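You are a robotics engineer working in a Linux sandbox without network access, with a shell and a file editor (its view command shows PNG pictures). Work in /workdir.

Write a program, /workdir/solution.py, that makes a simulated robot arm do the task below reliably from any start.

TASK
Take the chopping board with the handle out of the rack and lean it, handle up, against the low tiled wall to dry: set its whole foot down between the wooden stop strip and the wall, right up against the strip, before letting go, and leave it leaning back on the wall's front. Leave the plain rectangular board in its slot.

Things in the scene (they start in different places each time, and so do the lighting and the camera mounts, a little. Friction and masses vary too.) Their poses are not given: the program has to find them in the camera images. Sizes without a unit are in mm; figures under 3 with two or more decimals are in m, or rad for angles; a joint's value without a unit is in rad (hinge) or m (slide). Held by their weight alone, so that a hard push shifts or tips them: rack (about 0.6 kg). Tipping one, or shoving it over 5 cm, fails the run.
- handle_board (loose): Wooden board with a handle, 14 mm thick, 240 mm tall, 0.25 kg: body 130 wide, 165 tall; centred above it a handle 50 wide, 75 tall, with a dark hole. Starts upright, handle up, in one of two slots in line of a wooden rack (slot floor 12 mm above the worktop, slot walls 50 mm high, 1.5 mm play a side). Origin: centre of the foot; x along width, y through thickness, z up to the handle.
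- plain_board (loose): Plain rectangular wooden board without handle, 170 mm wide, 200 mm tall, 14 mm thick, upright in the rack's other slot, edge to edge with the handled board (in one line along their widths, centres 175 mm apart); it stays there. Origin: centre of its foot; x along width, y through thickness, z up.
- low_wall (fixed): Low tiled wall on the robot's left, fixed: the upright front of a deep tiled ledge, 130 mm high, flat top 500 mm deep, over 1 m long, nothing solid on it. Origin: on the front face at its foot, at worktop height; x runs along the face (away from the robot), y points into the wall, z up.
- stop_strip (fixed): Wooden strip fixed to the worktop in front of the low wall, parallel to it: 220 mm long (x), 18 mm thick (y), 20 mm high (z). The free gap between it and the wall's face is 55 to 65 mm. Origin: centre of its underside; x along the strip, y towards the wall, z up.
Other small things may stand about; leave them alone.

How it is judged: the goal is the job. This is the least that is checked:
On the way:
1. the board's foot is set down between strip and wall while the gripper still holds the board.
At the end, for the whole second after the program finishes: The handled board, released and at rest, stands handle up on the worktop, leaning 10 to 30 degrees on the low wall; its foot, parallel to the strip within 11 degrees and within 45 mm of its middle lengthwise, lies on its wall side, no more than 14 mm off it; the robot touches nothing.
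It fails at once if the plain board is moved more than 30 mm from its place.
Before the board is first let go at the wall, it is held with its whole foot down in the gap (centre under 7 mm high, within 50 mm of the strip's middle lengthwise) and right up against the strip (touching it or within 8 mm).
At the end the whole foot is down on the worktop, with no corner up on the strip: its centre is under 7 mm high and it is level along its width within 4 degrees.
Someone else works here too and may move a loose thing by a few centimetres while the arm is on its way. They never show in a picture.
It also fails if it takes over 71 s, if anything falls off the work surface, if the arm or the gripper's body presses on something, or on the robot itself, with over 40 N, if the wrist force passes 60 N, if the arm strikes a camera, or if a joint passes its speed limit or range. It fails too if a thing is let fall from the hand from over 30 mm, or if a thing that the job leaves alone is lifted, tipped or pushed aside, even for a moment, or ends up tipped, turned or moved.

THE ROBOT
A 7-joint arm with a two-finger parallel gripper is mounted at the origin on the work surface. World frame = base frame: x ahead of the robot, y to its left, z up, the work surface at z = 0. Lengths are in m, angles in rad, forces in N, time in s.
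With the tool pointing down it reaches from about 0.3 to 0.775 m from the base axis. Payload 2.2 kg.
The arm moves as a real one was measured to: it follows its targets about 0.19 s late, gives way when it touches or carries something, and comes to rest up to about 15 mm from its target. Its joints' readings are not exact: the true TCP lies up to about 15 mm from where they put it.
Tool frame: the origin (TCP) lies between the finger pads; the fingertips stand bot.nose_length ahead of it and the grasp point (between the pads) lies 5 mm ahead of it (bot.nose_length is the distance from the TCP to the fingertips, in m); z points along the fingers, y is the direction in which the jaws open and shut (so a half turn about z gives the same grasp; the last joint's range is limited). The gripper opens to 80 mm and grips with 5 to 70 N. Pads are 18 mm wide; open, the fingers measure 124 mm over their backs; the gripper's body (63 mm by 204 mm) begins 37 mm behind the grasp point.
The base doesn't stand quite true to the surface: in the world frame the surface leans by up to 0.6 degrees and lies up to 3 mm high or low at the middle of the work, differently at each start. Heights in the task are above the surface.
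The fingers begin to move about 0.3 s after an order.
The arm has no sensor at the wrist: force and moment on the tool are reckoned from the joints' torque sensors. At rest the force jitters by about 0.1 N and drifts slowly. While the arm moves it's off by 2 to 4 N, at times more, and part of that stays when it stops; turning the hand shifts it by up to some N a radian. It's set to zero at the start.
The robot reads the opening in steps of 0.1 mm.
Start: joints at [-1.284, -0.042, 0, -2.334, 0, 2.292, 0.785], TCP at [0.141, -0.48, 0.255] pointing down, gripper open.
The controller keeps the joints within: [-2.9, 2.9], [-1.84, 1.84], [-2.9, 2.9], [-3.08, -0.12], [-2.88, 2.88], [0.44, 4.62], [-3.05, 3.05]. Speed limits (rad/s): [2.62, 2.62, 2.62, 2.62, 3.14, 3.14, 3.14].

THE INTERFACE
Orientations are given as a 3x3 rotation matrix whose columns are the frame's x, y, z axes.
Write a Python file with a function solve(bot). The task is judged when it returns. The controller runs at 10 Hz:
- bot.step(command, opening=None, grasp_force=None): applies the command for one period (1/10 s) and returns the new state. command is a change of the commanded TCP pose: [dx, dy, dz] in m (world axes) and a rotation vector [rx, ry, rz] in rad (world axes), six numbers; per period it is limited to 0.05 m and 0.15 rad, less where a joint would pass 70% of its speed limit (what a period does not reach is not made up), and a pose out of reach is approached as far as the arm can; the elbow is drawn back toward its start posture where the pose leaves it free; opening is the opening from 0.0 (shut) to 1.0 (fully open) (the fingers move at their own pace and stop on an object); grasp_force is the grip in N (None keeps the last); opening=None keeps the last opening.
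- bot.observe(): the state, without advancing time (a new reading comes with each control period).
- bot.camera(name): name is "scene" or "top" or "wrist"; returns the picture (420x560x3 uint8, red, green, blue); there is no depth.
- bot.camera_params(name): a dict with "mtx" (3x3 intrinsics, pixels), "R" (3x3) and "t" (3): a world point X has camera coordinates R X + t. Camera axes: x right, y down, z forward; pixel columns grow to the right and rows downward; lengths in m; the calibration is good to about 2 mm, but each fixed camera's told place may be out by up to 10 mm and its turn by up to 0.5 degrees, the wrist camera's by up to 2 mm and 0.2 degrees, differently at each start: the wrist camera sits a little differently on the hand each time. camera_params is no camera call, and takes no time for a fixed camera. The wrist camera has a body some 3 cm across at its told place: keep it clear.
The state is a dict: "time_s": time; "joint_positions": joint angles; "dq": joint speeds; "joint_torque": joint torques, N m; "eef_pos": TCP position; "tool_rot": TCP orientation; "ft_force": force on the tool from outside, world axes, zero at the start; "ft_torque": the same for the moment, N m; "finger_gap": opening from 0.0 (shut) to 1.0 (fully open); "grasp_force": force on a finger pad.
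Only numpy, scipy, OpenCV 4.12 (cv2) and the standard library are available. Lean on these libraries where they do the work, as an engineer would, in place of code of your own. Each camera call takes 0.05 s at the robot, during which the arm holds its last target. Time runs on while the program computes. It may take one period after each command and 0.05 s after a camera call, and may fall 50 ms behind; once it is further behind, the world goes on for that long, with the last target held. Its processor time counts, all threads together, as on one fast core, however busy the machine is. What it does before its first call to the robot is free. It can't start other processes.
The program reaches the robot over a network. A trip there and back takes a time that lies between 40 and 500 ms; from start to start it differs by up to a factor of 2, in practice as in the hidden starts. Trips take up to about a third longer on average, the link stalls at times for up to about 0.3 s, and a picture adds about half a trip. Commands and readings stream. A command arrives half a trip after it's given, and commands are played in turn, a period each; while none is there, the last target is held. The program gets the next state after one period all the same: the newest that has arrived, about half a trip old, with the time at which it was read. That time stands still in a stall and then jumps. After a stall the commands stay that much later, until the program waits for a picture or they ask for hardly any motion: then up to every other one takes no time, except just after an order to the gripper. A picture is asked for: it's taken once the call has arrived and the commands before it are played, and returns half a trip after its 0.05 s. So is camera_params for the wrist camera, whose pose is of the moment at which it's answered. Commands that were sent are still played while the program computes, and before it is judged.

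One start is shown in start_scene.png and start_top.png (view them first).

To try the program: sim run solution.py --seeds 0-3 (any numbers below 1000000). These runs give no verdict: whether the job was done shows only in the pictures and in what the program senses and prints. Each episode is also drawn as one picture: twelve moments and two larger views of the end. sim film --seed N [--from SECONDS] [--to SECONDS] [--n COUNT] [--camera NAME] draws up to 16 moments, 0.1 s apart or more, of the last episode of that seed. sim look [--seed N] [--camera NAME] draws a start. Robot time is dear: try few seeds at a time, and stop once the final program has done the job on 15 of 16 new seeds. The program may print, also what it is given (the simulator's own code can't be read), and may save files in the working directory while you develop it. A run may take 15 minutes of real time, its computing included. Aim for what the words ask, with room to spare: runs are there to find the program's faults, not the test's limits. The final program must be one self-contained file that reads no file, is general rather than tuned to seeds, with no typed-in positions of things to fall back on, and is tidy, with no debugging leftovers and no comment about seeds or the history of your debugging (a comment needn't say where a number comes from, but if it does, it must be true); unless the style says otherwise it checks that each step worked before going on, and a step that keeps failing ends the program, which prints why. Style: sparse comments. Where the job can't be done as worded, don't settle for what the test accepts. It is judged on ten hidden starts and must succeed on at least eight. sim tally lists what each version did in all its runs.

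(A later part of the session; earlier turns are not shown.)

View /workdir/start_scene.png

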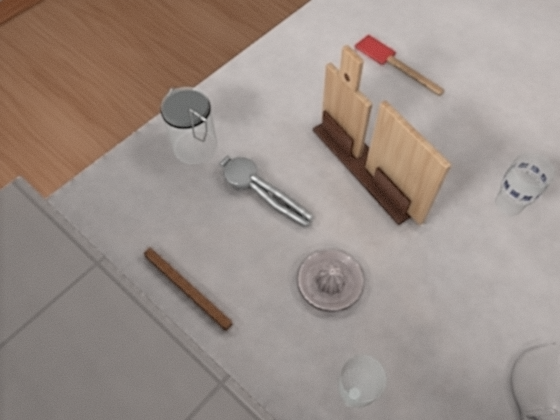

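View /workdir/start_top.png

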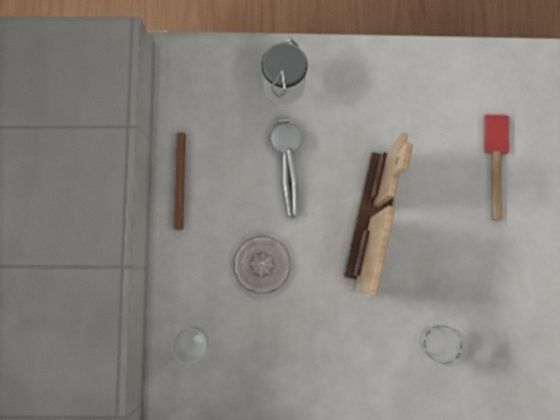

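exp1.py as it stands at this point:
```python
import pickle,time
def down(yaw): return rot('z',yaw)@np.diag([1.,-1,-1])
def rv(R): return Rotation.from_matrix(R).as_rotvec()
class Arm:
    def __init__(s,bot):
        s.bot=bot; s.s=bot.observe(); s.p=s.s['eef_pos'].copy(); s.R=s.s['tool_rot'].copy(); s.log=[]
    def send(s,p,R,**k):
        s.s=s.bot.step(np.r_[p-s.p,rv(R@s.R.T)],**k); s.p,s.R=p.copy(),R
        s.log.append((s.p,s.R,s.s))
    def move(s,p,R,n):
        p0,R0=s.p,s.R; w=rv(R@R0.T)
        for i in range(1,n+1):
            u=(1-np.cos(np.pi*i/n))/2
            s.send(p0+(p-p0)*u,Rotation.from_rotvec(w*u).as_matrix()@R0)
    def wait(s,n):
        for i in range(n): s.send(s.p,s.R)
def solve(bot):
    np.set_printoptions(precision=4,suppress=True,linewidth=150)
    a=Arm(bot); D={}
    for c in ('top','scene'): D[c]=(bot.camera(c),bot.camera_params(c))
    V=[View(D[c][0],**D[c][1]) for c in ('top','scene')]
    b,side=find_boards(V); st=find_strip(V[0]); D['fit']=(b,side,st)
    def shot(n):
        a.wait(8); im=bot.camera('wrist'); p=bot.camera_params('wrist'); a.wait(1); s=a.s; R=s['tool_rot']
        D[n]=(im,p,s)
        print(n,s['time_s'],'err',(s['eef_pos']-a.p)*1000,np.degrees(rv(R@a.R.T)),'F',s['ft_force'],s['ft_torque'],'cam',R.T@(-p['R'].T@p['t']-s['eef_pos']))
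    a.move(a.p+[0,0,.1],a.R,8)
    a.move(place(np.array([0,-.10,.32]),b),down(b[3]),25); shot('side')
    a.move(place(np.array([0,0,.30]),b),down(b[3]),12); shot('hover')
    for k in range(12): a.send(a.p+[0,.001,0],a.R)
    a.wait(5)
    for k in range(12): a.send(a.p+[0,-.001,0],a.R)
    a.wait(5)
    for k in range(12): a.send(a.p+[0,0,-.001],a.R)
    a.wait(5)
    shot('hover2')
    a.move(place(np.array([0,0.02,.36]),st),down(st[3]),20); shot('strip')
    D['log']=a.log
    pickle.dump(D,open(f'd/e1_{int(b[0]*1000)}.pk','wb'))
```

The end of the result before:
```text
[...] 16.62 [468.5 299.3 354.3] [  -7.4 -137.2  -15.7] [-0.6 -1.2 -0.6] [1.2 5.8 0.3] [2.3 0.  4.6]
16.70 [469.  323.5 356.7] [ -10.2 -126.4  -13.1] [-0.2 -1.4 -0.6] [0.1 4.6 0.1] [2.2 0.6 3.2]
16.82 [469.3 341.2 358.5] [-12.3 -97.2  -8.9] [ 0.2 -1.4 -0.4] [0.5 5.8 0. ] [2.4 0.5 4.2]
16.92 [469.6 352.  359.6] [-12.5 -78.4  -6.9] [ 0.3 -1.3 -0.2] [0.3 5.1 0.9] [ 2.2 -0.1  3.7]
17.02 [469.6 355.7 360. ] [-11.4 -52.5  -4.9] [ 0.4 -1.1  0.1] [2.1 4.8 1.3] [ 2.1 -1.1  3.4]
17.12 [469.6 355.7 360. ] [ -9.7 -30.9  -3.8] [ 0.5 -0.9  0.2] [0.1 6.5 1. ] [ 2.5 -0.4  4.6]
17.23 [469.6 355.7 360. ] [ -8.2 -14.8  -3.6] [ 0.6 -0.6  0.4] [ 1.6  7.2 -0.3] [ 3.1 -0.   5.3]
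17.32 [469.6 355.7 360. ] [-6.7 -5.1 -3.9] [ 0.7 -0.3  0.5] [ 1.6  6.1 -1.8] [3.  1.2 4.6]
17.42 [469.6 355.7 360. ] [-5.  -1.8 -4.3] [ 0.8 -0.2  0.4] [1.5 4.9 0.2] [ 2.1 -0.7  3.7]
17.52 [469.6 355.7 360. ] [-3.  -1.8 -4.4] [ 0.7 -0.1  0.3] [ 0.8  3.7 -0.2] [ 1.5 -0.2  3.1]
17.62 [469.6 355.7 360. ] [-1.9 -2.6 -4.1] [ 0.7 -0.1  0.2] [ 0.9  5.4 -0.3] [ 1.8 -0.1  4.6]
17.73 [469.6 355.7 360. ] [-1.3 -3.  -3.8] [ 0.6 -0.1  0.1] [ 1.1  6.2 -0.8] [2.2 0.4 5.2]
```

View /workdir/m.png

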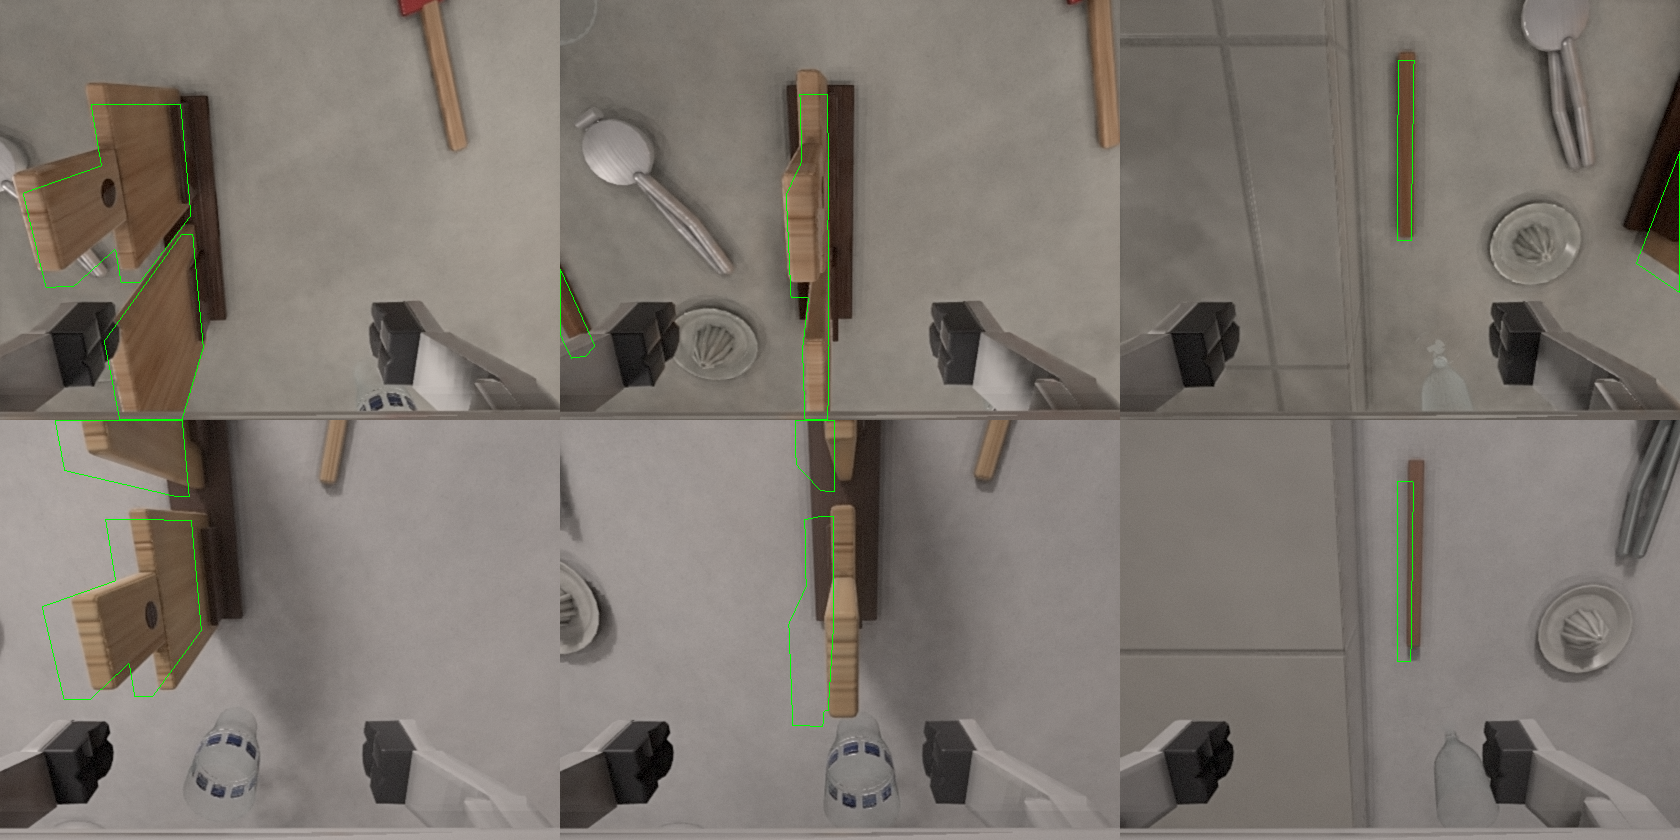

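```bash
cd /workdir; cat > vis.py <<'E'
"""Take the handled chopping board out of its rack and lean it on the low wall, foot against the stop strip."""
import itertools

import cv2
import numpy as np
from scipy.optimize import least_squares, minimize
from scipy.spatial.transform import Rotation

cv2.setNumThreads(1)
inv = np.linalg.inv
norm = np.linalg.norm
DEG = np.pi / 180

WIDTH, THICK, HEIGHT, SHOULDER = 0.130, 0.014, 0.240, 0.165
SLOT_FLOOR, SLOT_TOP, SLOT_PITCH = 0.012, 0.062, 0.175
STRIP_LEN, STRIP_THICK, STRIP_HEIGHT = 0.220, 0.018, 0.020
WALL_HEIGHT = 0.130
MAX_OPENING = 0.080
EDGE_RADIUS = 0.002


class Failure(Exception):
    pass


# Geometry: a pose is a 4x4 matrix, a model is a list of boxes given by their corners.

def pose(position=(0, 0, 0), turn=(0, 0, 0)):
    T = np.eye(4)
    T[:3, :3] = Rotation.from_rotvec(turn).as_matrix()
    T[:3, 3] = position
    return T


def upright(x, y, z, yaw):
    return pose((x, y, z), (0, 0, yaw))


def yaw_of(T):
    return np.arctan2(T[1, 0], T[0, 0])


def turn_of(T):
    return Rotation.from_matrix(T[:3, :3]).as_rotvec()


def apply(T, points):
    return np.asarray(points) @ T[:3, :3].T + T[:3, 3]


def box(width, thick, z0, z1, x=0.0, y=0.0):
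    return np.array(list(itertools.product((x - width / 2, x + width / 2), (y - thick / 2, y + thick / 2), (z0, z1))))


BOARD = np.array([box(WIDTH, THICK, 0, SHOULDER), box(0.050, THICK, SHOULDER - 0.01, HEIGHT)])
STRIP = np.array([box(STRIP_LEN, STRIP_THICK, 0, STRIP_HEIGHT)])


def plain_board(side):
    return np.array([box(0.170, THICK, 0, 0.200, x=side * SLOT_PITCH)])


# Vision

class View:
    """A picture with its camera, and maps of the wood and of the boards' pale wood in it."""

    def __init__(self, image, mtx, camera, hand=()):
        self.image, self.mtx, self.camera, self.hand = image, mtx, camera, list(hand)
        self.to_camera = inv(camera)
        rgb = cv2.GaussianBlur(image.astype(np.float32), (0, 0), 0.7)
        red, green, blue = cv2.split(rgb)
        total = red + green + blue + 10
        warmth = (red - blue) / total
        grey = warmth[::4, ::4] < 0.08
        warmth -= np.median(warmth[::4, ::4][grey])
        light = total / np.median(total[::4, ::4][grey])
        self.wood = np.clip(warmth / 0.13, 0, 1) * (green > 0.47 * red)
        self.pale = self.wood * np.clip((light - 0.4) / 0.3, 0, 1)

    def project(self, points):
        p = apply(self.to_camera, points) @ self.mtx.T
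        return p[..., :2] / np.maximum(p[..., 2:], 0.01)

    def on_level(self, pixels, z):
        rays = np.c_[pixels, np.ones(len(pixels))] @ inv(self.mtx).T @ self.camera[:3, :3].T
        return self.camera[:3, 3] + rays * ((z - self.camera[2, 3]) / rays[:, 2:])

    def silhouette(self, boxes):
        mask = np.zeros(self.wood.shape, np.uint8)
        for corners in boxes:
            cv2.fillConvexPoly(mask, cv2.convexHull(np.int32(self.project(corners) * 16)), 1, shift=4)
        return mask


def sample(image, pixels):
    return cv2.remap(image, pixels.astype(np.float32), None, cv2.INTER_LINEAR)


def match_boards(views, side, spots, yaws, z):
    """The pose of the handled board, near one of the spots, at which both boards cover the pale wood best."""
    inside = [(x, 0, h) for x in (-0.05, 0, 0.05, 0.105, 0.175, 0.245) for h in (0.07, 0.11, 0.15)]
    inside += [(x, 0, h) for x in (-0.015, 0.015) for h in (0.18, 0.21, 0.23)]
    inside = np.array(inside) * (side, 1, 1)
    blurred = [cv2.GaussianBlur(v.pale, (0, 0), 4) for v in views]
    scores = [sum(sample(m, v.project(spots[:, None] * (1, 1, 0) + apply(upright(0, 0, z, yaw), inside))).sum(1)
                  for v, m in zip(views, blurred)) for yaw in yaws]
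    i, j = np.unravel_index(np.argmax(scores), np.shape(scores))
    model = np.vstack([BOARD, plain_board(side)])
    signed = [2 * v.pale - 1 for v in views]

    def misfit(p):
        boxes = apply(upright(p[0], p[1], z, p[2]), model)
        return -sum(cv2.sumElems(cv2.copyTo(m, v.silhouette(boxes)))[0] for v, m in zip(views, signed))

    start = np.r_[spots[j, :2], yaws[i]]
    simplex = start + np.vstack([np.zeros(3), np.diag([0.015, 0.01, 0.07])])
    fit = minimize(misfit, start, method='Nelder-Mead',
                   options=dict(initial_simplex=simplex, xatol=1e-3, fatol=30, maxfev=90))
    return -fit.fun, upright(fit.x[0], fit.x[1], z, fit.x[2])


def find_boards(top, scene):
    """Rough pose of the handled board, and the side along its x on which the plain one stands."""
    rows, cols = np.nonzero(top.pale[::5, ::5] > 0.5)
    spots = top.on_level(np.c_[cols, rows] * 5.0, HEIGHT / 2)
    spots = spots[norm(spots[:, :2], axis=1) < 0.8]
    if len(spots) == 0:
        return None
    fits = [match_boards([top, scene], side, spots, np.arange(-60, 61, 5) * DEG, SLOT_FLOOR) + (side,)
            for side in (-1, 1)]
    score, board, side = max(fits, key=lambda fit: fit[0])
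    return (board, side) if score > 2000 else None


def find_strip(top):
    """Rough pose of the strip: the wooden bar of its size on the robot's left."""
    _, labels = cv2.connectedComponents(np.uint8(top.wood > 0.5))
    bars = []
    for label in np.flatnonzero(np.bincount(labels.ravel())[1:] > 200) + 1:
        rows, cols = np.nonzero(labels == label)
        points = top.on_level(np.c_[cols, rows], 0.7 * STRIP_HEIGHT)[:, :2]
        x, y = points.mean(0)
        spread, axes = np.linalg.eigh(np.cov(points.T))
        width, length = np.sqrt(12 * spread)
        if y > 0 and abs(length - STRIP_LEN) < 0.03 and width < 0.04:
            bars.append((abs(length - STRIP_LEN), upright(x, y, 0, np.arctan(axes[1, 1] / axes[0, 1]))))
    return min(bars, key=lambda bar: bar[0])[1] if bars else None


def outline(view, model, T, others):
    """Model points on the visible outline, their outward normals in the picture, and their edges' rounding in pixels."""
    points, normals = [], []
    for corners in model:
        corners = corners - EDGE_RADIUS * np.sign(corners - corners.mean(0))
        pixels = view.project(apply(T, corners))
        hull = cv2.convexHull(np.float32(pixels), returnPoints=False).ravel()
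        for a, b in zip(hull, np.roll(hull, -1)):
            along = pixels[b] - pixels[a]
            count = int(np.clip(norm(along) / 3, 1, 50))
            share = 0.08 + 0.84 * (np.arange(count)[:, None] + 0.5) / count
            points.append(corners[a] + share * (corners[b] - corners[a]))
            normals.append(np.tile(np.array([along[1], -along[0]]) / (norm(along) + 1e-9), (count, 1)))
    points, normals = np.vstack(points), np.vstack(normals)
    world = apply(T, points)
    rounding = EDGE_RADIUS * view.mtx[0, 0] / np.maximum(apply(view.to_camera, world)[:, 2], 0.01)
    free = np.float32(1 - view.silhouette([*apply(T, model), *others, *view.hand]))
    free[-20:] = 0
    beyond = view.project(world)[:, None] + normals[:, None] * (rounding[:, None] + (2.5, 4))[..., None]
    visible = sample(free, beyond).min(1) > 0.9
    return points[visible], normals[visible], rounding[visible]


def fit_outline(view, field, model, prior, sigma, others=(), reaches=(12, 8, 5, 3)):
    """Refine a pose on the edges of a wood map. Returns it with the share of the outline that lies on an edge.

    sigma says how far the prior may be out, along and about the model's axes.
    """
    p = np.zeros(6)
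    for reach in reaches:
        T = prior @ pose(p[:3], p[3:])
        points, normals, rounding = outline(view, model, T, others)
        if len(points) < 15:
            return prior, 0.0
        steps = np.arange(-reach - 2, reach + 2.1, 0.5)
        expected = view.project(apply(T, points)) + normals * rounding[:, None]
        profile = sample(field, expected[:, None] + normals[:, None] * steps[:, None])
        drop = profile[:, :-8] - profile[:, 8:]
        offsets = steps[4:-4]
        best = np.argmax(drop * (1 - 0.3 * np.abs(offsets) / reach), axis=1)
        rows = np.arange(len(points))
        found = drop[rows, best] > 0.35
        window = best[:, None] + np.arange(8)
        slope = np.maximum(-np.diff(profile, axis=1), 0)[rows[:, None], window]
        shift = (slope * (steps[window] + 0.25)).sum(1) / (slope.sum(1) + 1e-9)
        edges = expected + normals * (shift - rounding)[:, None]

        def distances(q):
            return ((view.project(apply(prior @ pose(q[:3], q[3:]), points)) - edges) * normals).sum(1)[found]

        def residuals(q):
            d = distances(q)
            return np.r_[0.5 * d / (1 + (4 * d / reach) ** 2) ** 0.25, q / sigma]

        p = least_squares(residuals, p, x_scale=sigma, max_nfev=8).x
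    global DBG; DBG=(np.median(np.abs(distances(p))),len(points),edges[found]+(normals*rounding[:,None])[found])
    return prior @ pose(p[:3], p[3:]), np.sum(np.abs(distances(p)) < 1.5) / len(points)


def refind_board(view, guess, side):
    """The handled board in a wrist picture, up to several centimetres from the guess."""
    grid = np.arange(-0.07, 0.071, 0.007)
    spots = guess[:3, 3] + [(x, y, 0) for x in grid for y in grid]
    _, rough = match_boards([view], side, spots, yaw_of(guess) + np.arange(-20, 21, 4) * DEG, guess[2, 3])
    return fit_outline(view, view.pale, BOARD, rough, np.array([0.02, 0.02, 0.01, 1.5 * DEG, 0.7 * DEG, 5 * DEG]),
                       apply(rough, plain_board(side)))


def refind_strip(view, guess, others):
    """The strip in a wrist picture, up to a few centimetres from the guess."""
    middle = np.c_[np.linspace(-0.105, 0.105, 22), np.zeros(22), np.full(22, STRIP_HEIGHT)]
    around = np.vstack([middle + (0, -0.024, 0), middle + (0, 0.024, 0), [(-0.12, 0, 0.01), (0.12, 0, 0.01)] * 2])
    shifts = np.array([(x, y, 0) for x in np.arange(-0.04, 0.041, 0.004) for y in np.arange(-0.04, 0.041, 0.002)])
    wood = cv2.GaussianBlur(view.wood * (1 - cv2.dilate(view.silhouette(others), np.ones((9, 9)))), (0, 0), 3)
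    inside, outside = (sample(wood, view.project(apply(guess, shifts[:, None] + points))).sum(1)
                       for points in (middle, around))
    rough = guess @ pose(shifts[np.argmax(inside - 0.5 * outside)])
    return fit_outline(view, view.wood, STRIP, rough, np.array([0.02, 0.02, 0.01, 0.2 * DEG, 0.5 * DEG, 3 * DEG]),
                       others, reaches=(8, 5, 3))
E
cat > t3.py <<'E'
import vis
from vis import *
import pickle,time
np.set_printoptions(precision=1,suppress=True,linewidth=160)
def V(e):
    p=e[1]; T=np.eye(4); T[:3,:3]=p['R']; T[:3,3]=p['t']; return View(e[0],p['mtx'],inv(T))
for r in (0.0,0.001,0.002,0.003,0.004):
  vis.EDGE_RADIUS=r; o=[]; print('r',r)
  for f in ('624','457'):
    D=pickle.load(open(f'd/e1_{f}.pk','rb')); 
    b,side=find_boards(V(D['top']),V(D['scene'])); s=find_strip(V(D['top']))
    for n in ('side','hover','hover2','strip'):
        t=time.time();v=V(D[n])
        if n=='strip': T,q=refind_strip(v,s,[]); M=STRIP
        else: T,q=refind_board(v,b,side); M=BOARD
        print(n,T[:3,3]*1000,turn_of(T)/DEG,'%.2f %.2f %d t%.2f'%(q,*vis.DBG[:2],time.time()-t))
        im=v.image[...,::-1].copy()
        cv2.drawContours(im,cv2.findContours(v.silhouette(apply(T,M)),cv2.RETR_LIST,cv2.CHAIN_APPROX_NONE)[0],-1,(0,255,0),1)
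        for e in vis.DBG[2]: cv2.circle(im,tuple(np.int32(e+.5)),1,(0,0,255),-1)
        o.append(im[:,:400])
  if r==0.002: cv2.imwrite('m.png',np.vstack([np.hstack(o[k:k+4]) for k in (0,4)]))
E
python3 t3.py
```

View /workdir/m.png

```text
r 0.0
side [ 641.3 -107.6   15.9] [ 3.  -1.4 -9.4] 0.43 1.41 205 t0.10
hover [ 637.5 -118.6   20.1] [  0.2  -0.3 -13.7] 0.83 0.36 135 t0.08
hover2 [ 637.4 -118.5   20.3] [  0.2  -0.4 -13.4] 0.82 0.33 149 t0.09
strip [565.3 255.6  10. ] [-0.  -0.  -6.6] 1.00 0.66 109 t0.05
side [ 465.  -257.5   11.1] [-1.9 -0.7  0.7] 0.73 0.12 188 t0.08
hover [ 467.9 -254.6   12.8] [-1.1 -1.2  1.2] 0.86 0.49 145 t0.08
hover2 [ 467.  -255.6   15.4] [-1.3 -0.6  2.1] 0.94 0.25 149 t0.07
strip [494.9 326.1  -0.3] [-0.   0.   6.2] 1.00 0.22 111 t0.04
r 0.001
side [ 641.4 -109.    16.5] [ 2.5 -1.5 -8.2] 0.49 1.09 179 t0.09
hover [ 637.7 -118.7   21. ] [  0.1  -0.4 -13.8] 0.86 0.32 132 t0.07
hover2 [ 637.7 -118.6   21.4] [  0.2  -0.4 -13.4] 0.85 0.30 145 t0.05
strip [565.5 255.6  10.9] [-0.  -0.  -6.5] 1.00 0.66 108 t0.04
side [ 464.9 -257.7   13. ] [-1.8 -0.6  0.8] 0.74 0.10 180 t0.07
hover [ 468.1 -254.4   14.9] [-1.1 -1.1  1.1] 0.87 0.57 140 t0.08
hover2 [ 467.1 -255.4   17. ] [-1.2 -0.5  2. ] 0.92 0.25 144 t0.08
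strip [494.8 326.1   0.9] [-0.   0.   6.2] 1.00 0.21 110 t0.04
r 0.002
side [ 641.3 -106.5   20.1] [  5.7  -1.1 -13.1] 0.71 0.38 129 t0.07
hover [ 637.8 -118.8   22.2] [  0.1  -0.3 -13.7] 0.88 0.28 117 t0.06
hover2 [ 637.5 -118.6   24.1] [  0.2  -0.3 -13.4] 0.88 0.19 130 t0.07
strip [565.5 255.6  11.8] [-0.  -0.  -6.6] 1.00 0.68 107 t0.03
side [ 464.7 -241.9   17. ] [ 4.3 -0.2  1.5] 0.58 0.27 121 t0.08
hover [ 466.6 -254.3    7.8] [-1.1 -0.1  0.6] 0.94 0.32 120 t0.09
hover2 [ 466.7 -255.6   11.2] [-1.3 -0.1  1.9] 0.94 0.20 126 t0.07
strip [495.  326.1   1.6] [-0.   0.   6.2] 1.00 0.21 109 t0.04
r 0.003
side [ 640.9 -113.2   41.4] [  2.7  -1.4 -13.5] 0.79 0.32 97 t0.08
hover [ 638.  -118.7   13.9] [ -0.1  -0.1 -13.5] 0.86 0.20 102 t0.08
hover2 [ 637.8 -118.6   14.7] [ -0.1  -0.  -13.6] 0.91 0.13 97 t0.07
strip [565.6 255.6  12.5] [ 0.  -0.  -6.6] 1.00 0.69 108 t0.05
side [ 465.3 -244.1   19.2] [ 3.8 -0.4  1.8] 0.39 0.73 89 t0.08
hover [ 466.5 -254.2    9.4] [-1.  -0.   0.6] 0.96 0.32 113 t0.07
hover2 [ 466.6 -255.5   11.4] [-1.3 -0.   1.8] 0.96 0.22 113 t0.07
strip [495.  326.1   2.7] [-0.   0.   6.2] 1.00 0.20 108 t0.03
r 0.004
side [ 644.7 -105.5   13.1] [ -0.4  -0.6 -14.1] 0.66 0.17 91 t0.08
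hover [ 637.8 -118.7   13.8] [ -0.1   0.  -13.4] 0.93 0.20 83 t0.07
hover2 [ 637.5 -118.5   15.5] [ -0.1   0.1 -13.5] 0.96 0.11 75 t0.07
strip [565.7 255.6  12.9] [ 0.   0.  -6.6] 1.00 0.71 107 t0.05
side [ 466.4 -240.6   12.6] [-0.1 -0.4  1.1] 0.50 0.16 66 t0.06
hover [ 466.5 -253.9   11. ] [-0.9 -0.   1.2] 0.94 0.11 53 t0.05
hover2 [ 466.7 -254.8   10.8] [-1.2 -0.   1.4] 0.95 0.25 101 t0.05
strip [495.1 326.1   2.7] [-0.   0.   6.2] 1.00 0.18 106 t0.04
```

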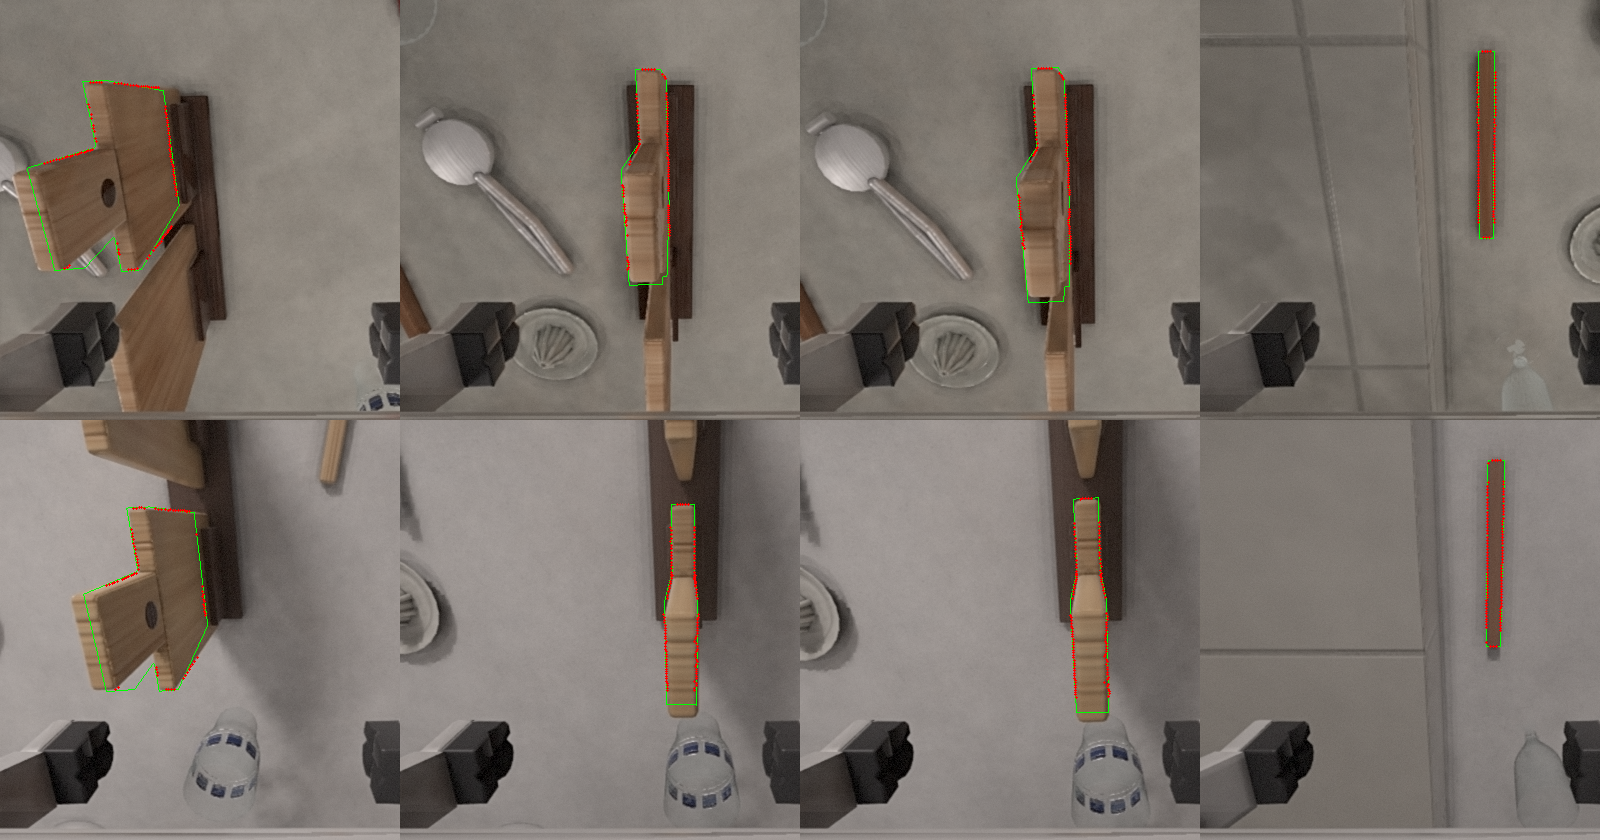

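```bash
cd /workdir; python3 - <<'E'
import re
s=open('vis.py').read()
s=s.replace("""    for corners in model:
        corners = corners - EDGE_RADIUS * np.sign(corners - corners.mean(0))
""","""    model = model - EDGE_RADIUS * np.sign(model - model.mean(1, keepdims=True))
    for corners in model:
""")
s=s.replace("""    free = np.float32(1 - view.silhouette([*apply(T, model), *others, *view.hand]))
    free[-20:] = 0
    beyond = view.project(world)[:, None] + normals[:, None] * (rounding[:, None] + (2.5, 4))[..., None]
    visible = sample(free, beyond).min(1) > 0.9
""","""    free = np.float32(1 - view.silhouette([*apply(T, model), *others, *view.hand]))
    free[-20:] = 0
    beyond = view.project(world)[:, None] + normals[:, None] * (rounding[:, None] + (2, 4))[..., None]
    visible = (sample(free, beyond).min(1) > 0.9) & (points[:, 2] > hidden_below)
""")
s=s.replace("def outline(view, model, T, others):","def outline(view, model, T, others, hidden_below):")
s=s.replace("outline(view, model, T, others)\n","outline(view, model, T, others, hidden_below)\n")
s=s.replace("others=(), reaches","others=(), hidden_below=0.0, reaches")
s=s.replace("apply(rough, plain_board(side)))","apply(rough, plain_board(side)), SLOT_TOP)")
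s=s.replace("reaches=(12, 8, 5, 3)","reaches=(20, 12, 8, 5, 3)")
open('vis.py','w').write(s)
E
python3 t3.py; python3 -c "
import pickle,cv2,numpy as np
o=[]
for f in ('624','457'):
    D=pickle.load(open(f'd/e1_{f}.pk','rb'))
    o.append(cv2.resize(D['side'][0][60:310,0:250,::-1],None,fx=3,fy=3,interpolation=cv2.INTER_CUBIC))
m=cv2.imread('m.png')
cv2.imwrite('m.png',np.vstack([m[:,:1500],np.hstack(o)]))"
```

View /workdir/m.png

```text
r 0.0
side [ 639.2 -122.8   14.1] [ -1.   -1.3 -14.6] 0.92 0.25 154 t0.06
hover [ 637.2 -118.9   20.2] [  0.1  -0.3 -13.4] 0.72 0.34 86 t0.06
hover2 [ 637.3 -118.9   20.3] [  0.1  -0.4 -13.1] 0.73 0.25 98 t0.05
strip [565.3 255.6  10. ] [-0.  -0.  -6.6] 1.00 0.66 109 t0.03
side [ 465.  -257.6   11.1] [-2.  -0.7  0.7] 0.96 0.14 135 t0.07
hover [ 464.1 -254.3   11.6] [-1.  -0.5  1. ] 0.90 0.48 136 t0.08
hover2 [ 467.  -255.5   15.4] [-1.3 -0.6  2.1] 0.94 0.26 148 t0.10
strip [494.7 326.7   1.6] [-0.   0.   6.1] 1.00 0.03 61 t0.04
r 0.001
side [ 639.1 -123.1   15.4] [ -1.   -1.2 -14.3] 0.98 0.20 153 t0.08
hover [ 637.4 -119.    21.1] [  0.1  -0.3 -13.4] 0.77 0.35 84 t0.07
hover2 [ 637.5 -118.8   21.3] [  0.1  -0.4 -13.3] 0.77 0.30 88 t0.05
strip [565.5 255.6  10.9] [-0.  -0.  -6.5] 1.00 0.66 108 t0.03
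side [ 464.9 -257.9   12.8] [-1.9 -0.6  0.8] 0.98 0.12 136 t0.04
hover [ 464.8 -256.5   13.8] [-1.5 -0.4  1.8] 0.82 0.60 167 t0.05
hover2 [ 467.1 -255.2   17. ] [-1.2 -0.5  2. ] 0.91 0.28 149 t0.05
strip [494.8 326.1   0.9] [-0.   0.   6.2] 1.00 0.21 110 t0.02
r 0.002
side [ 638.9 -123.3   17.2] [ -0.9  -1.1 -14.1] 0.97 0.15 151 t0.06
hover [ 637.6 -118.9   22.1] [  0.1  -0.3 -13.4] 0.76 0.41 80 t0.05
hover2 [ 637.9 -118.7   22.1] [  0.2  -0.4 -13.4] 0.78 0.30 82 t0.07
strip [565.5 255.6  11.8] [-0.  -0.  -6.6] 1.00 0.68 107 t0.03
side [ 464.9 -258.1   14.6] [-1.8 -0.5  1. ] 0.94 0.12 135 t0.07
hover [ 465.7 -247.8   16.2] [ 0.5 -0.4 -2.1] 0.66 0.88 167 t0.08
hover2 [ 466.9 -248.7   18.3] [ 0.3 -0.4 -1.1] 0.65 0.71 176 t0.08
strip [495.  326.1   1.6] [-0.   0.   6.2] 1.00 0.21 109 t0.04
r 0.003
side [ 638.7 -123.4   19.2] [ -0.7  -1.  -13.9] 0.95 0.10 149 t0.08
hover [ 637.7 -119.2   22.9] [  0.1  -0.3 -13. ] 0.81 0.26 88 t0.07
hover2 [ 638.  -119.3   22.9] [  0.   -0.4 -13. ] 0.79 0.23 91 t0.07
strip [565.6 255.6  12.5] [ 0.  -0.  -6.6] 1.00 0.69 108 t0.04
side [ 464.9 -258.1   16.6] [-1.7 -0.4  1.2] 0.93 0.08 132 t0.06
hover [ 466.5 -255.8   18.2] [-1.4 -0.4  1.8] 0.74 0.57 167 t0.09
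hover2 [ 466.4 -248.4   19.9] [ 0.3 -0.1 -1.3] 0.62 0.91 139 t0.08
strip [495.  326.1   2.7] [-0.   0.   6.2] 1.00 0.20 108 t0.04
r 0.004
side [ 638.5 -123.4   21.5] [ -0.4  -0.9 -13.7] 0.93 0.10 148 t0.08
hover [ 637.9 -119.5   24. ] [  0.   -0.2 -12.8] 0.62 0.47 99 t0.06
hover2 [ 638.2 -119.5   24. ] [  0.   -0.4 -12.9] 0.73 0.27 93 t0.08
strip [565.7 255.6  12.9] [ 0.   0.  -6.6] 1.00 0.71 107 t0.05
side [ 464.9 -258.1   19. ] [-1.4 -0.3  1.3] 0.91 0.06 128 t0.08
hover [ 466.3 -255.7   19. ] [-1.4 -0.3  1.8] 0.64 0.67 190 t0.09
hover2 [ 466.7 -257.9   20.6] [-1.9 -0.2  3. ] 0.70 0.53 195 t0.09
strip [495.1 326.1   2.7] [-0.   0.   6.2] 1.00 0.18 106 t0.05
```

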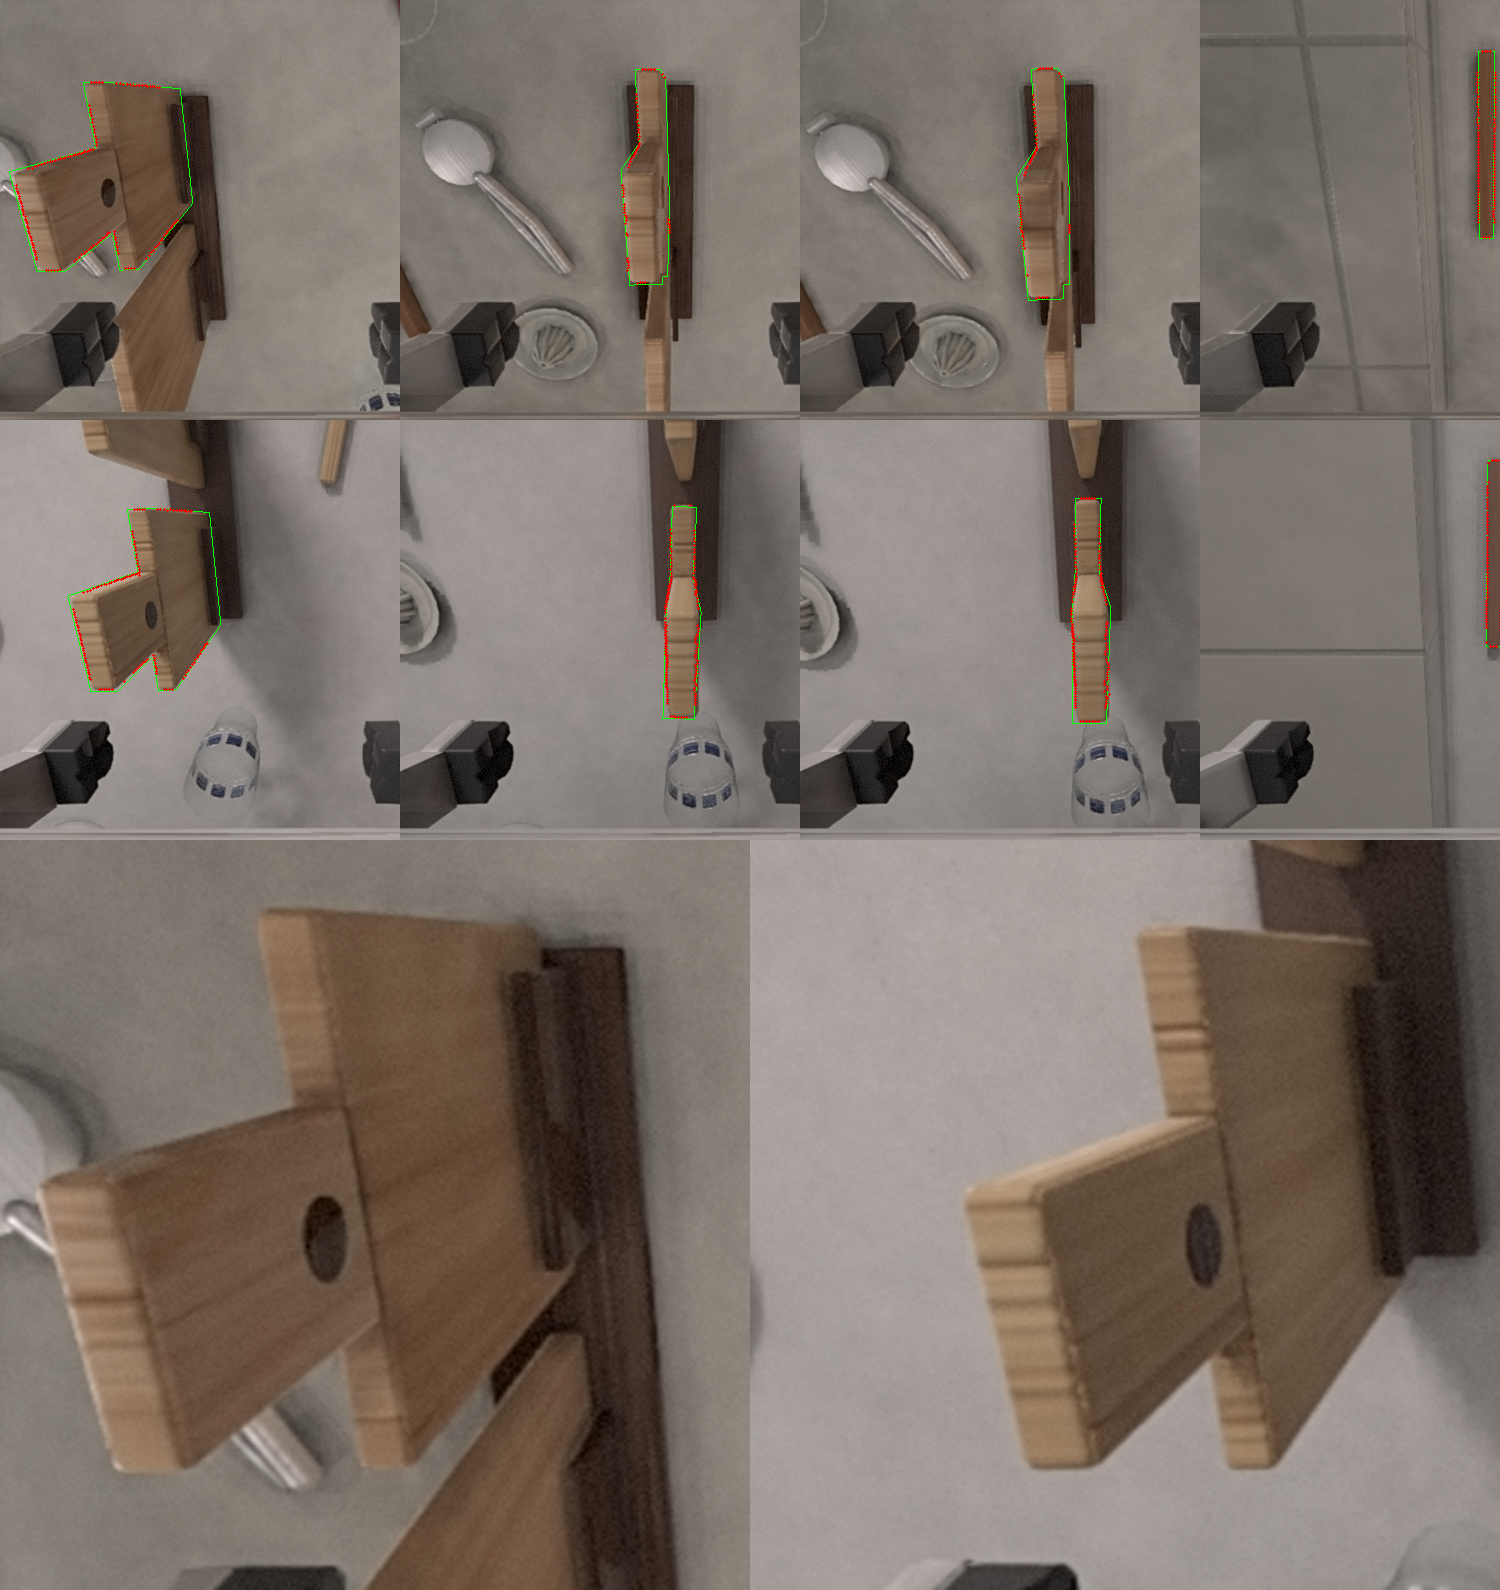

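```bash
cd /workdir; python3 - <<'E'
s=open('vis.py').read()
s=s.replace("EDGE_RADIUS = 0.002","""EDGE_RADIUS = 0.001

GRASP_DEPTH = 0.017
GRIP_FORCE = 60
CARRY_HEIGHT = 0.17
ENTRY_LEAN = 5 * DEG""")
s=s.replace("    global DBG; DBG=(np.median(np.abs(distances(p))),len(points),edges[found]+(normals*rounding[:,None])[found])\n","")
s+='''

# Motion

class Arm:
    """Moves a frame fixed to the hand: the tool frame turned z up or, while it is carried, the board's."""

    def __init__(self, bot):
        self.bot = bot
        self.state = bot.observe()
        self.frame = pose(turn=(np.pi, 0, 0))
        self.command = self.tool()
        self.goal = self.where()
        self.bias = np.zeros(6)
        asked = self.state['time_s']
        self.mtx, camera = self.calibration('wrist')
        self.mount = inv(self.tool()) @ camera
        self.trip = np.clip(bot.observe()['time_s'] - asked, 0.1, 0.6)

    def calibration(self, name):
        params = self.bot.camera_params(name)
        T = np.eye(4)
        T[:3, :3], T[:3, 3] = params['R'], params['t']
        return np.asarray(params['mtx']), inv(T)

    def fixed_view(self, name):
        return View(self.bot.camera(name), *self.calibration(name))

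    def wrist_view(self):
        image = self.bot.camera('wrist')
        self.state = self.bot.observe()
        fingers = [box(0.026, 0.034, -0.05, 0.016, y=side * (self.gap() / 2 + 0.014)) for side in (-1, 1)]
        return View(image, self.mtx, self.tool() @ self.mount, apply(self.tool(), fingers))

    def tool(self):
        T = np.eye(4)
        T[:3, :3], T[:3, 3] = self.state['tool_rot'], self.state['eef_pos']
        return T

    def where(self):
        return self.tool() @ self.frame

    def gap(self):
        return self.state['finger_gap'] * MAX_OPENING

    def wrench(self):
        return np.r_[self.state['ft_force'], self.state['ft_torque']]

    def use_frame(self, frame):
        self.goal = self.goal @ inv(self.frame) @ frame
        self.frame = frame

    def step(self, goal=None, **grip):
        if goal is not None:
            self.goal = goal
        target = self.goal @ inv(self.frame)
        target[:3, :3] = pose(turn=self.bias[3:])[:3, :3] @ target[:3, :3]
        target[:3, 3] += self.bias[:3]
        self.state = self.bot.step(difference(target, self.command), **grip)
        self.command = target

    def pause(self, seconds):
        """Hold on until the readings show the given time after the last command has arrived."""
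        until = self.state['time_s'] + self.trip + seconds
        while self.state['time_s'] < until:
            self.step()

    def rest(self):
        self.pause(0.3)
        for _ in range(12):
            before, then = self.where(), self.state['time_s']
            self.step()
            moved = difference(self.where(), before)
            if self.state['time_s'] > then and norm(moved[:3]) < 0.0004 and norm(moved[3:]) < 0.1 * DEG:
                break

    def move(self, goal, speed=0.25):
        start = self.goal
        change = difference(goal, start)
        periods = int(max(norm(change[:3]) / speed, norm(change[3:]) / 0.6, 0.4) * 10) + 1
        for i in range(1, periods + 1):
            self.step(shifted(start, change * (1 - np.cos(np.pi * i / periods)) / 2))

    def settle(self, tolerance, rounds):
        """Offset the command until the arm rests on its goal, across the board above all."""
        for remaining in range(rounds, -1, -1):
            self.rest()
            error = difference(self.goal @ inv(self.frame), self.tool())
            along, turned = error.reshape(2, 3) @ self.goal[:3, :3]
            at_foot = along[1] + (HEIGHT - GRASP_DEPTH) * turned[0]
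            worst = max(abs(along[1]), abs(at_foot), abs(along[2]) / 1.5, abs(along[0]) / 3, norm(turned[1:]) * 0.08)
            if worst < tolerance or not remaining:
                return worst
            self.bias = np.clip(self.bias + error, -BIAS_LIMIT, BIAS_LIMIT)

    def feel(self, path, weights, threshold):
        """Follow the path until a weighted sum of force and moment has risen by the threshold; says if it did."""
        zero = self.wrench() @ weights
        signal = [0.0]
        for goal in [*path, *[path[-1]] * (int(self.trip * 10) + 4)]:
            self.step(goal)
            signal.append(self.wrench() @ weights - zero)
            if min(signal[-2:]) > threshold:
                return True
        return False

    def grip(self, opening):
        self.step(opening=opening, grasp_force=GRIP_FORCE)
        self.pause(0.5)
        for _ in range(25):
            before, then = self.gap(), self.state['time_s']
            self.step()
            if self.state['time_s'] > then and abs(self.gap() - before) < 0.0003:
                break


# The job

def report(arm, text):
    print(f"{arm.state['time_s']:5.1f} s  {text}")


def survey(arm):
    for _ in range(3):
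        top, scene = arm.fixed_view('top'), arm.fixed_view('scene')
        boards, strip = find_boards(top, scene), find_strip(top)
        if boards is not None and strip is not None:
            return *boards, strip
    raise Failure('the boards and the strip were not found in the fixed cameras')


def check_board(arm, board, side):
    """The board seen edge on, which shows well where it stands and how it leans, but not how high it is."""
    view = arm.wrist_view()
    return fit_outline(view, view.pale, BOARD, board, np.array([0.005, 0.005, 0.0003, 0.7 * DEG, 0.1 * DEG, DEG]),
                       apply(board, plain_board(side)), SLOT_TOP, reaches=(12, 8, 5, 3))


def approach(arm, board, side):
    """Bring the open jaws round the handle. Returns the board's pose, and whether it stayed put meanwhile."""
    arm.move(upright(*board[:3, 3], yaw_of(board)) @ pose((0, 0.09, HEIGHT + 0.075)))
    arm.rest()
    seen, share = refind_board(arm.wrist_view(), board, side)
    if share < 0.7:
        return board, False
    board = seen
    grasp = pose((0, 0, HEIGHT - GRASP_DEPTH))
    for stand in (pose((0, arm.mount[1, 3], HEIGHT + 0.04)), grasp):
        arm.move(board @ stand, speed=0.1 if stand is not grasp else 0.05)
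        arm.settle(0.0015, rounds=3 if stand is grasp else 0)
        seen, share = check_board(arm, board, side)
        shift = (inv(board @ grasp) @ seen @ grasp)[:3, 3]
        if share < 0.55 or norm(shift) > 0.006:
            return board, False
        if stand is not grasp:
            board = seen
    return board, True


def pick(arm, board, side):
    for _ in range(4):
        arm.move(upright(*arm.goal[:2, 3], SLOT_FLOOR + HEIGHT + 0.075, yaw_of(arm.goal)), speed=0.15)
        board, steady = approach(arm, board, side)
        if not steady:
            report(arm, 'the board is not where it was seen; looking again')
            continue
        arm.grip(0.0)
        if abs(arm.gap() - THICK) < 0.004:
            break
        report(arm, f'the jaws shut to {arm.gap() * 1000:.0f} mm, not on the handle; trying again')
        arm.grip(1.0)
    else:
        raise Failure('could not grasp the handle')

    # The jaws centre the board and square it up; only its slide and pitch between them remain.
    held = inv(arm.where()) @ board
    held = pose(held[:3, 3] * (1, 0, 1), (0, turn_of(held)[1], 0))
    arm.use_frame(arm.frame @ held)
    arm.move(arm.goal @ pose((0, 0, 0.085)), speed=0.045)
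    arm.pause(0.1)
    if abs(arm.gap() - THICK) > 0.004 or arm.where()[2, 3] < board[2, 3] + 0.062:
        raise Failure('the board did not come out of its slot')
    report(arm, 'board lifted out of the rack')


def beside(strip, gap, height, lean):
    """The board's pose with its foot a gap from the strip and a height above the worktop."""
    return strip @ pose((0, STRIP_THICK / 2 + gap + THICK / 2 * np.cos(lean), height + THICK / 2 * np.sin(lean)),
                        (-lean, 0, 0))


def stance(strip, board):
    """Gap, height and lean of the board: the inverse of beside()."""
    T = inv(strip) @ board
    lean = np.arctan2(T[1, 2], T[2, 2])
    return T[1, 3] - STRIP_THICK / 2 - THICK / 2 * np.cos(lean), T[2, 3] - THICK / 2 * np.sin(lean), lean


def sight_strip(arm, strip, measure_hold=False):
    for _ in range(3):
        view = arm.wrist_view()
        if measure_hold:
            board, share = fit_outline(view, view.pale, BOARD, arm.where(),
                                       np.array([0.001, 0.002, 0.0003, 0.1 * DEG, 0.5 * DEG, 0.1 * DEG]),
                                       hidden_below=0.03, reaches=(10, 6, 3))
            if share < 0.4:
                continue
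            arm.use_frame(inv(arm.tool()) @ board)
        seen, share = refind_strip(view, strip, apply(arm.where(), BOARD))
        if share > 0.6:
            return seen
    raise Failure('the wrist camera does not show the strip and the held board')


def carry(arm, strip):
    """Take the board over the clutter and lower it to just above the gap. Returns the strip's pose."""
    clear = arm.goal @ pose((0, 0.05, 0))
    clear[2, 3] = CARRY_HEIGHT
    arm.move(clear, speed=0.12)
    arm.move(beside(strip, 0.012, CARRY_HEIGHT, ENTRY_LEAN), speed=0.22)
    arm.bias[:] = 0
    arm.rest()
    strip = sight_strip(arm, strip, measure_hold=True)
    arm.move(beside(strip, 0.014, CARRY_HEIGHT - 0.015, ENTRY_LEAN))
    arm.move(beside(strip, 0.014, 0.045, ENTRY_LEAN), speed=0.08)
    arm.settle(0.003, rounds=2)
    return sight_strip(arm, strip)


def seat(arm, strip):
    """Feel for the strip with the foot, then for the worktop. Returns the gap and height the readings give there."""
    side, up = np.r_[0, 0, 0, strip[:3, 0]], np.r_[strip[:3, 2], 0, 0, 0]
    arm.move(beside(strip, 0.010, 0.009, ENTRY_LEAN), speed=0.04)
    arm.settle(0.003, rounds=2)
    if not arm.feel([beside(strip, gap, 0.009, ENTRY_LEAN) for gap in np.arange(0.010, -0.015, -0.0008)], side, 0.25):
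        raise Failure('the foot did not meet the strip')
    gap = stance(strip, arm.goal)[0] + 0.002
    arm.step(beside(strip, gap, 0.009, ENTRY_LEAN))
    arm.rest()
    if not arm.feel([beside(strip, gap, z, ENTRY_LEAN) for z in np.arange(0.009, -0.022, -0.001)], up, 4.0):
        raise Failure('the foot did not meet the worktop')
    arm.rest()
    print('seated', np.array(stance(strip, arm.where())) * 1000, np.array(stance(strip, arm.goal)) * 1000)


def lean_back(arm, strip):
    gap, height, lean = stance(strip, arm.goal)
    for a in np.arange(lean, 14 * DEG, 0.6 * DEG):
        arm.step(beside(strip, gap, height, a))
    arm.rest()
    print('14', np.array(stance(strip, arm.where())) * 1000)
    felt = arm.feel([beside(strip, gap, height, a) for a in np.arange(14, 26, 0.3) * DEG], np.r_[-strip[:3, 1], 0, 0, 0], 5.0)
    arm.rest()
    print('wall', felt, np.array(stance(strip, arm.where())) * 1000)
    s2 = sight_strip(arm, strip)
    print('seen', np.array(stance(s2, arm.where())) * 1000)


def release(arm, strip):
    arm.bias[:] = 0
    board = arm.where()
    arm.move(board)
    arm.rest()
    print('relaxed', np.array(stance(strip, arm.where())) * 1000)
    arm.grip(1.0)
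    arm.move(board @ pose((0, arm.mount[1, 3] / 2, 0.075)), speed=0.08)
    arm.rest()
    view = arm.wrist_view()
    board, share = fit_outline(view, view.pale, BOARD, board, np.array([0.005, 0.005, 0.001, 2 * DEG, DEG, DEG]), hidden_below=0.06)
    strip, s2 = refind_strip(view, strip, apply(board, BOARD))
    print('final', share, s2, np.array(stance(strip, board)) * 1000, (inv(strip) @ board)[0, 3], turn_of(inv(strip) @ board) / DEG)


def solve(bot):
    arm = Arm(bot)
    try:
        board, side, strip = survey(arm)
        pick(arm, board, side)
        strip = carry(arm, strip)
        seat(arm, strip)
        lean_back(arm, strip)
        release(arm, strip)
    except Failure as failure:
        report(arm, f'stopped: {failure}')
'''
s=s.replace('''def apply(T, points):''','''def difference(a, b):
    """Shift and turn, in world axes, from pose b to pose a."""
    return np.r_[a[:3, 3] - b[:3, 3], turn_of(a @ inv(b))]


def shifted(T, change):
    moved = pose(turn=change[3:]) @ T
    moved[:3, 3] = T[:3, 3] + change[:3]
    return moved


def apply(T, points):''')
s=s.replace("ENTRY_LEAN = 5 * DEG","ENTRY_LEAN = 5 * DEG\nBIAS_LIMIT = np.array([0.02] * 3 + [3 * DEG] * 3)")
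open('solution.py','w').write(s)
E
cat > wrap.py <<'E'


import pickle, sys
_solve=solve; _fit=fit_outline; _step=Arm.step; LOG=dict(fits=[],steps=[]); _A=[]
np.set_printoptions(precision=1,suppress=True,linewidth=170)
def fit_outline(view, field, model, prior, sigma, others=(), hidden_below=0.0, reaches=(20,12,8,5,3)):
    T,q=_fit(view,field,model,prior,sigma,others,hidden_below,reaches)
    top=pose((0,0,.22 if len(model)>1 else 0))
    print('   fit %5.1f'%_A[0].state['time_s'],'board' if len(model)>1 else 'strip','%.2f'%q,T[:3,3]*1000,turn_of(T)/DEG,'top',(T@top)[:3,3]*1000)
    LOG['fits'].append(dict(image=view.image,mtx=view.mtx,camera=view.camera,hand=view.hand,model=model,prior=prior,T=T,q=q,sigma=sigma,others=others,hb=hidden_below,reaches=reaches))
    return T,q
def step(self,goal=None,**k):
    if not _A: _A.append(self)
    _step(self,goal,**k)
    f=sys._getframe(1); names=[]
    while f and f.f_code.co_name!='solve': names.append(f.f_code.co_name); f=f.f_back
    LOG['steps'].append(('/'.join(names[::-1]),self.goal,self.where(),self.command,self.tool(),self.state))
Arm.step=step
_fv=Arm.fixed_view
def fv(self,n):
    v=_fv(self,n); LOG.setdefault(n,[]).append((v.image,v.mtx,v.camera)); return v
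Arm.fixed_view=fv
def solve(bot):
    try:
        _solve(bot)
        a=_A[0]; print('end',a.state['time_s'],'trip',a.trip); a.fixed_view('top'); a.fixed_view('scene')
    finally:
        n='d/r_%d.pk'%(abs(LOG['top'][0][2][:3,3].sum())*1e6%1e5); print(n); pickle.dump(LOG,open(n,'wb'))
E
cat > show.py <<'E'
import sys,pickle
from solution import *
np.set_printoptions(precision=1,suppress=True,linewidth=200,floatmode='fixed')
L=pickle.load(open(sys.argv[1],'rb'))
o=[]
for f in L['fits']:
    v=View(f['image'],f['mtx'],f['camera'],f['hand']); im=v.image[...,::-1].copy()
    cv2.drawContours(im,cv2.findContours(v.silhouette(apply(f['T'],f['model'])),cv2.RETR_LIST,cv2.CHAIN_APPROX_NONE)[0],-1,(0,255,0),1)
    o.append(im[:,100:480])
while len(o)%5: o.append(o[0]*0)
cv2.imwrite('m.png',np.vstack([np.hstack(o[k:k+5]) for k in range(0,len(o),5)]))
if len(sys.argv)>2:
  S=[f['T'] for f in L['fits'] if len(f['model'])==1]
  for n,g,w,c,t,s in L['steps']:
    if float(sys.argv[2])<=s['time_s']<=float(sys.argv[3]):
        if n.split('/')[0] in('pick','carry'):
            e=difference(w,g).reshape(2,3)@g[:3,:3]; txt=f"{w[:3,3]*1000} {e[0]*1000} {e[1]/DEG}"
        else: txt=f"{np.array(stance(S[1],g))*[1000,1000,1/DEG]} {np.array(stance(S[1],w))*[1000,1000,1/DEG]} {turn_of(inv(S[1])@w)[1:]/DEG}"
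        print('%.1f'%s['time_s'],n[-22:],txt,s['ft_force'],s['ft_torque']*10,'%.1f'%(s['finger_gap']*80))
E
cat solution.py wrap.py > dev.py; sim run dev.py --seeds 0
```

```text
seed 0: ran (43.58 s, 0.11 s of it while the program computed)
  peaks (forces smoothed over 0.04 s; joint_speed as a share of its limit): {'wrist_N': 12.08, 'joint_speed': 0.24}
  printed:
       fit   5.7 board 0.95 [ 641.7 -118.3   17.2] [  0.3  -1.6 -13.7] top [ 635.6 -118.7  237.1]
       fit   7.5 board 0.93 [ 639.5 -119.4   17.2] [ -0.2  -1.5 -14.2] top [ 633.8 -118.   237.2]
       fit  10.3 board 0.83 [ 637.5 -117.6   17.2] [ -0.2  -1.5 -14.1] top [ 631.8 -116.   237.1]
     13.8 s  board lifted out of the rack
       fit  18.1 board 0.83 [561.  278.9 161.1] [-5.6 -0.5 -7. ] top [560.3 300.5 380. ]
       fit  18.1 strip 0.99 [565.6 255.6   7.8] [ 0.   0.  -6.7] top [565.6 255.6   7.8]
       fit  22.7 strip 0.97 [563.4 256.2   7.1] [ 0.   0.  -6.6] top [563.4 256.2   7.1]
    seated [-0.2  1.6 83.5] [-6.4 -7.  87.3]
    14 [  2.3   0.4 203.3]
    wall True [ -8.6   3.3 351.1]
       fit  37.0 strip 0.97 [562.1 258.3   9.5] [ 0.  -0.  -6.8] top [562.1 258.3   9.5]
    seen [-10.9   1.1 352.8]
    relaxed [-10.    3.8 355.9]
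       fit  41.5 board 0.49 [564.8 268.5  10.6] [-18.3   1.1  -4.9] top [572.  337.3 219.5]
       fit  41.5 strip 0.98 [563.6 257.5   7.9] [ 0.  -0.  -6.9] top [563.6 257.5   7.9]
    final 0.4911242603550296 0.9848484848484849 [ -4.5   0.5 319.5] -0.0001446337453063773 [-18.3   0.    2. ]
    end 41.5417 trip 0.1
    d/r_58609.pk
seed 0 drawn, picture: /workdir/pics/film_11_0.png
1 run
```

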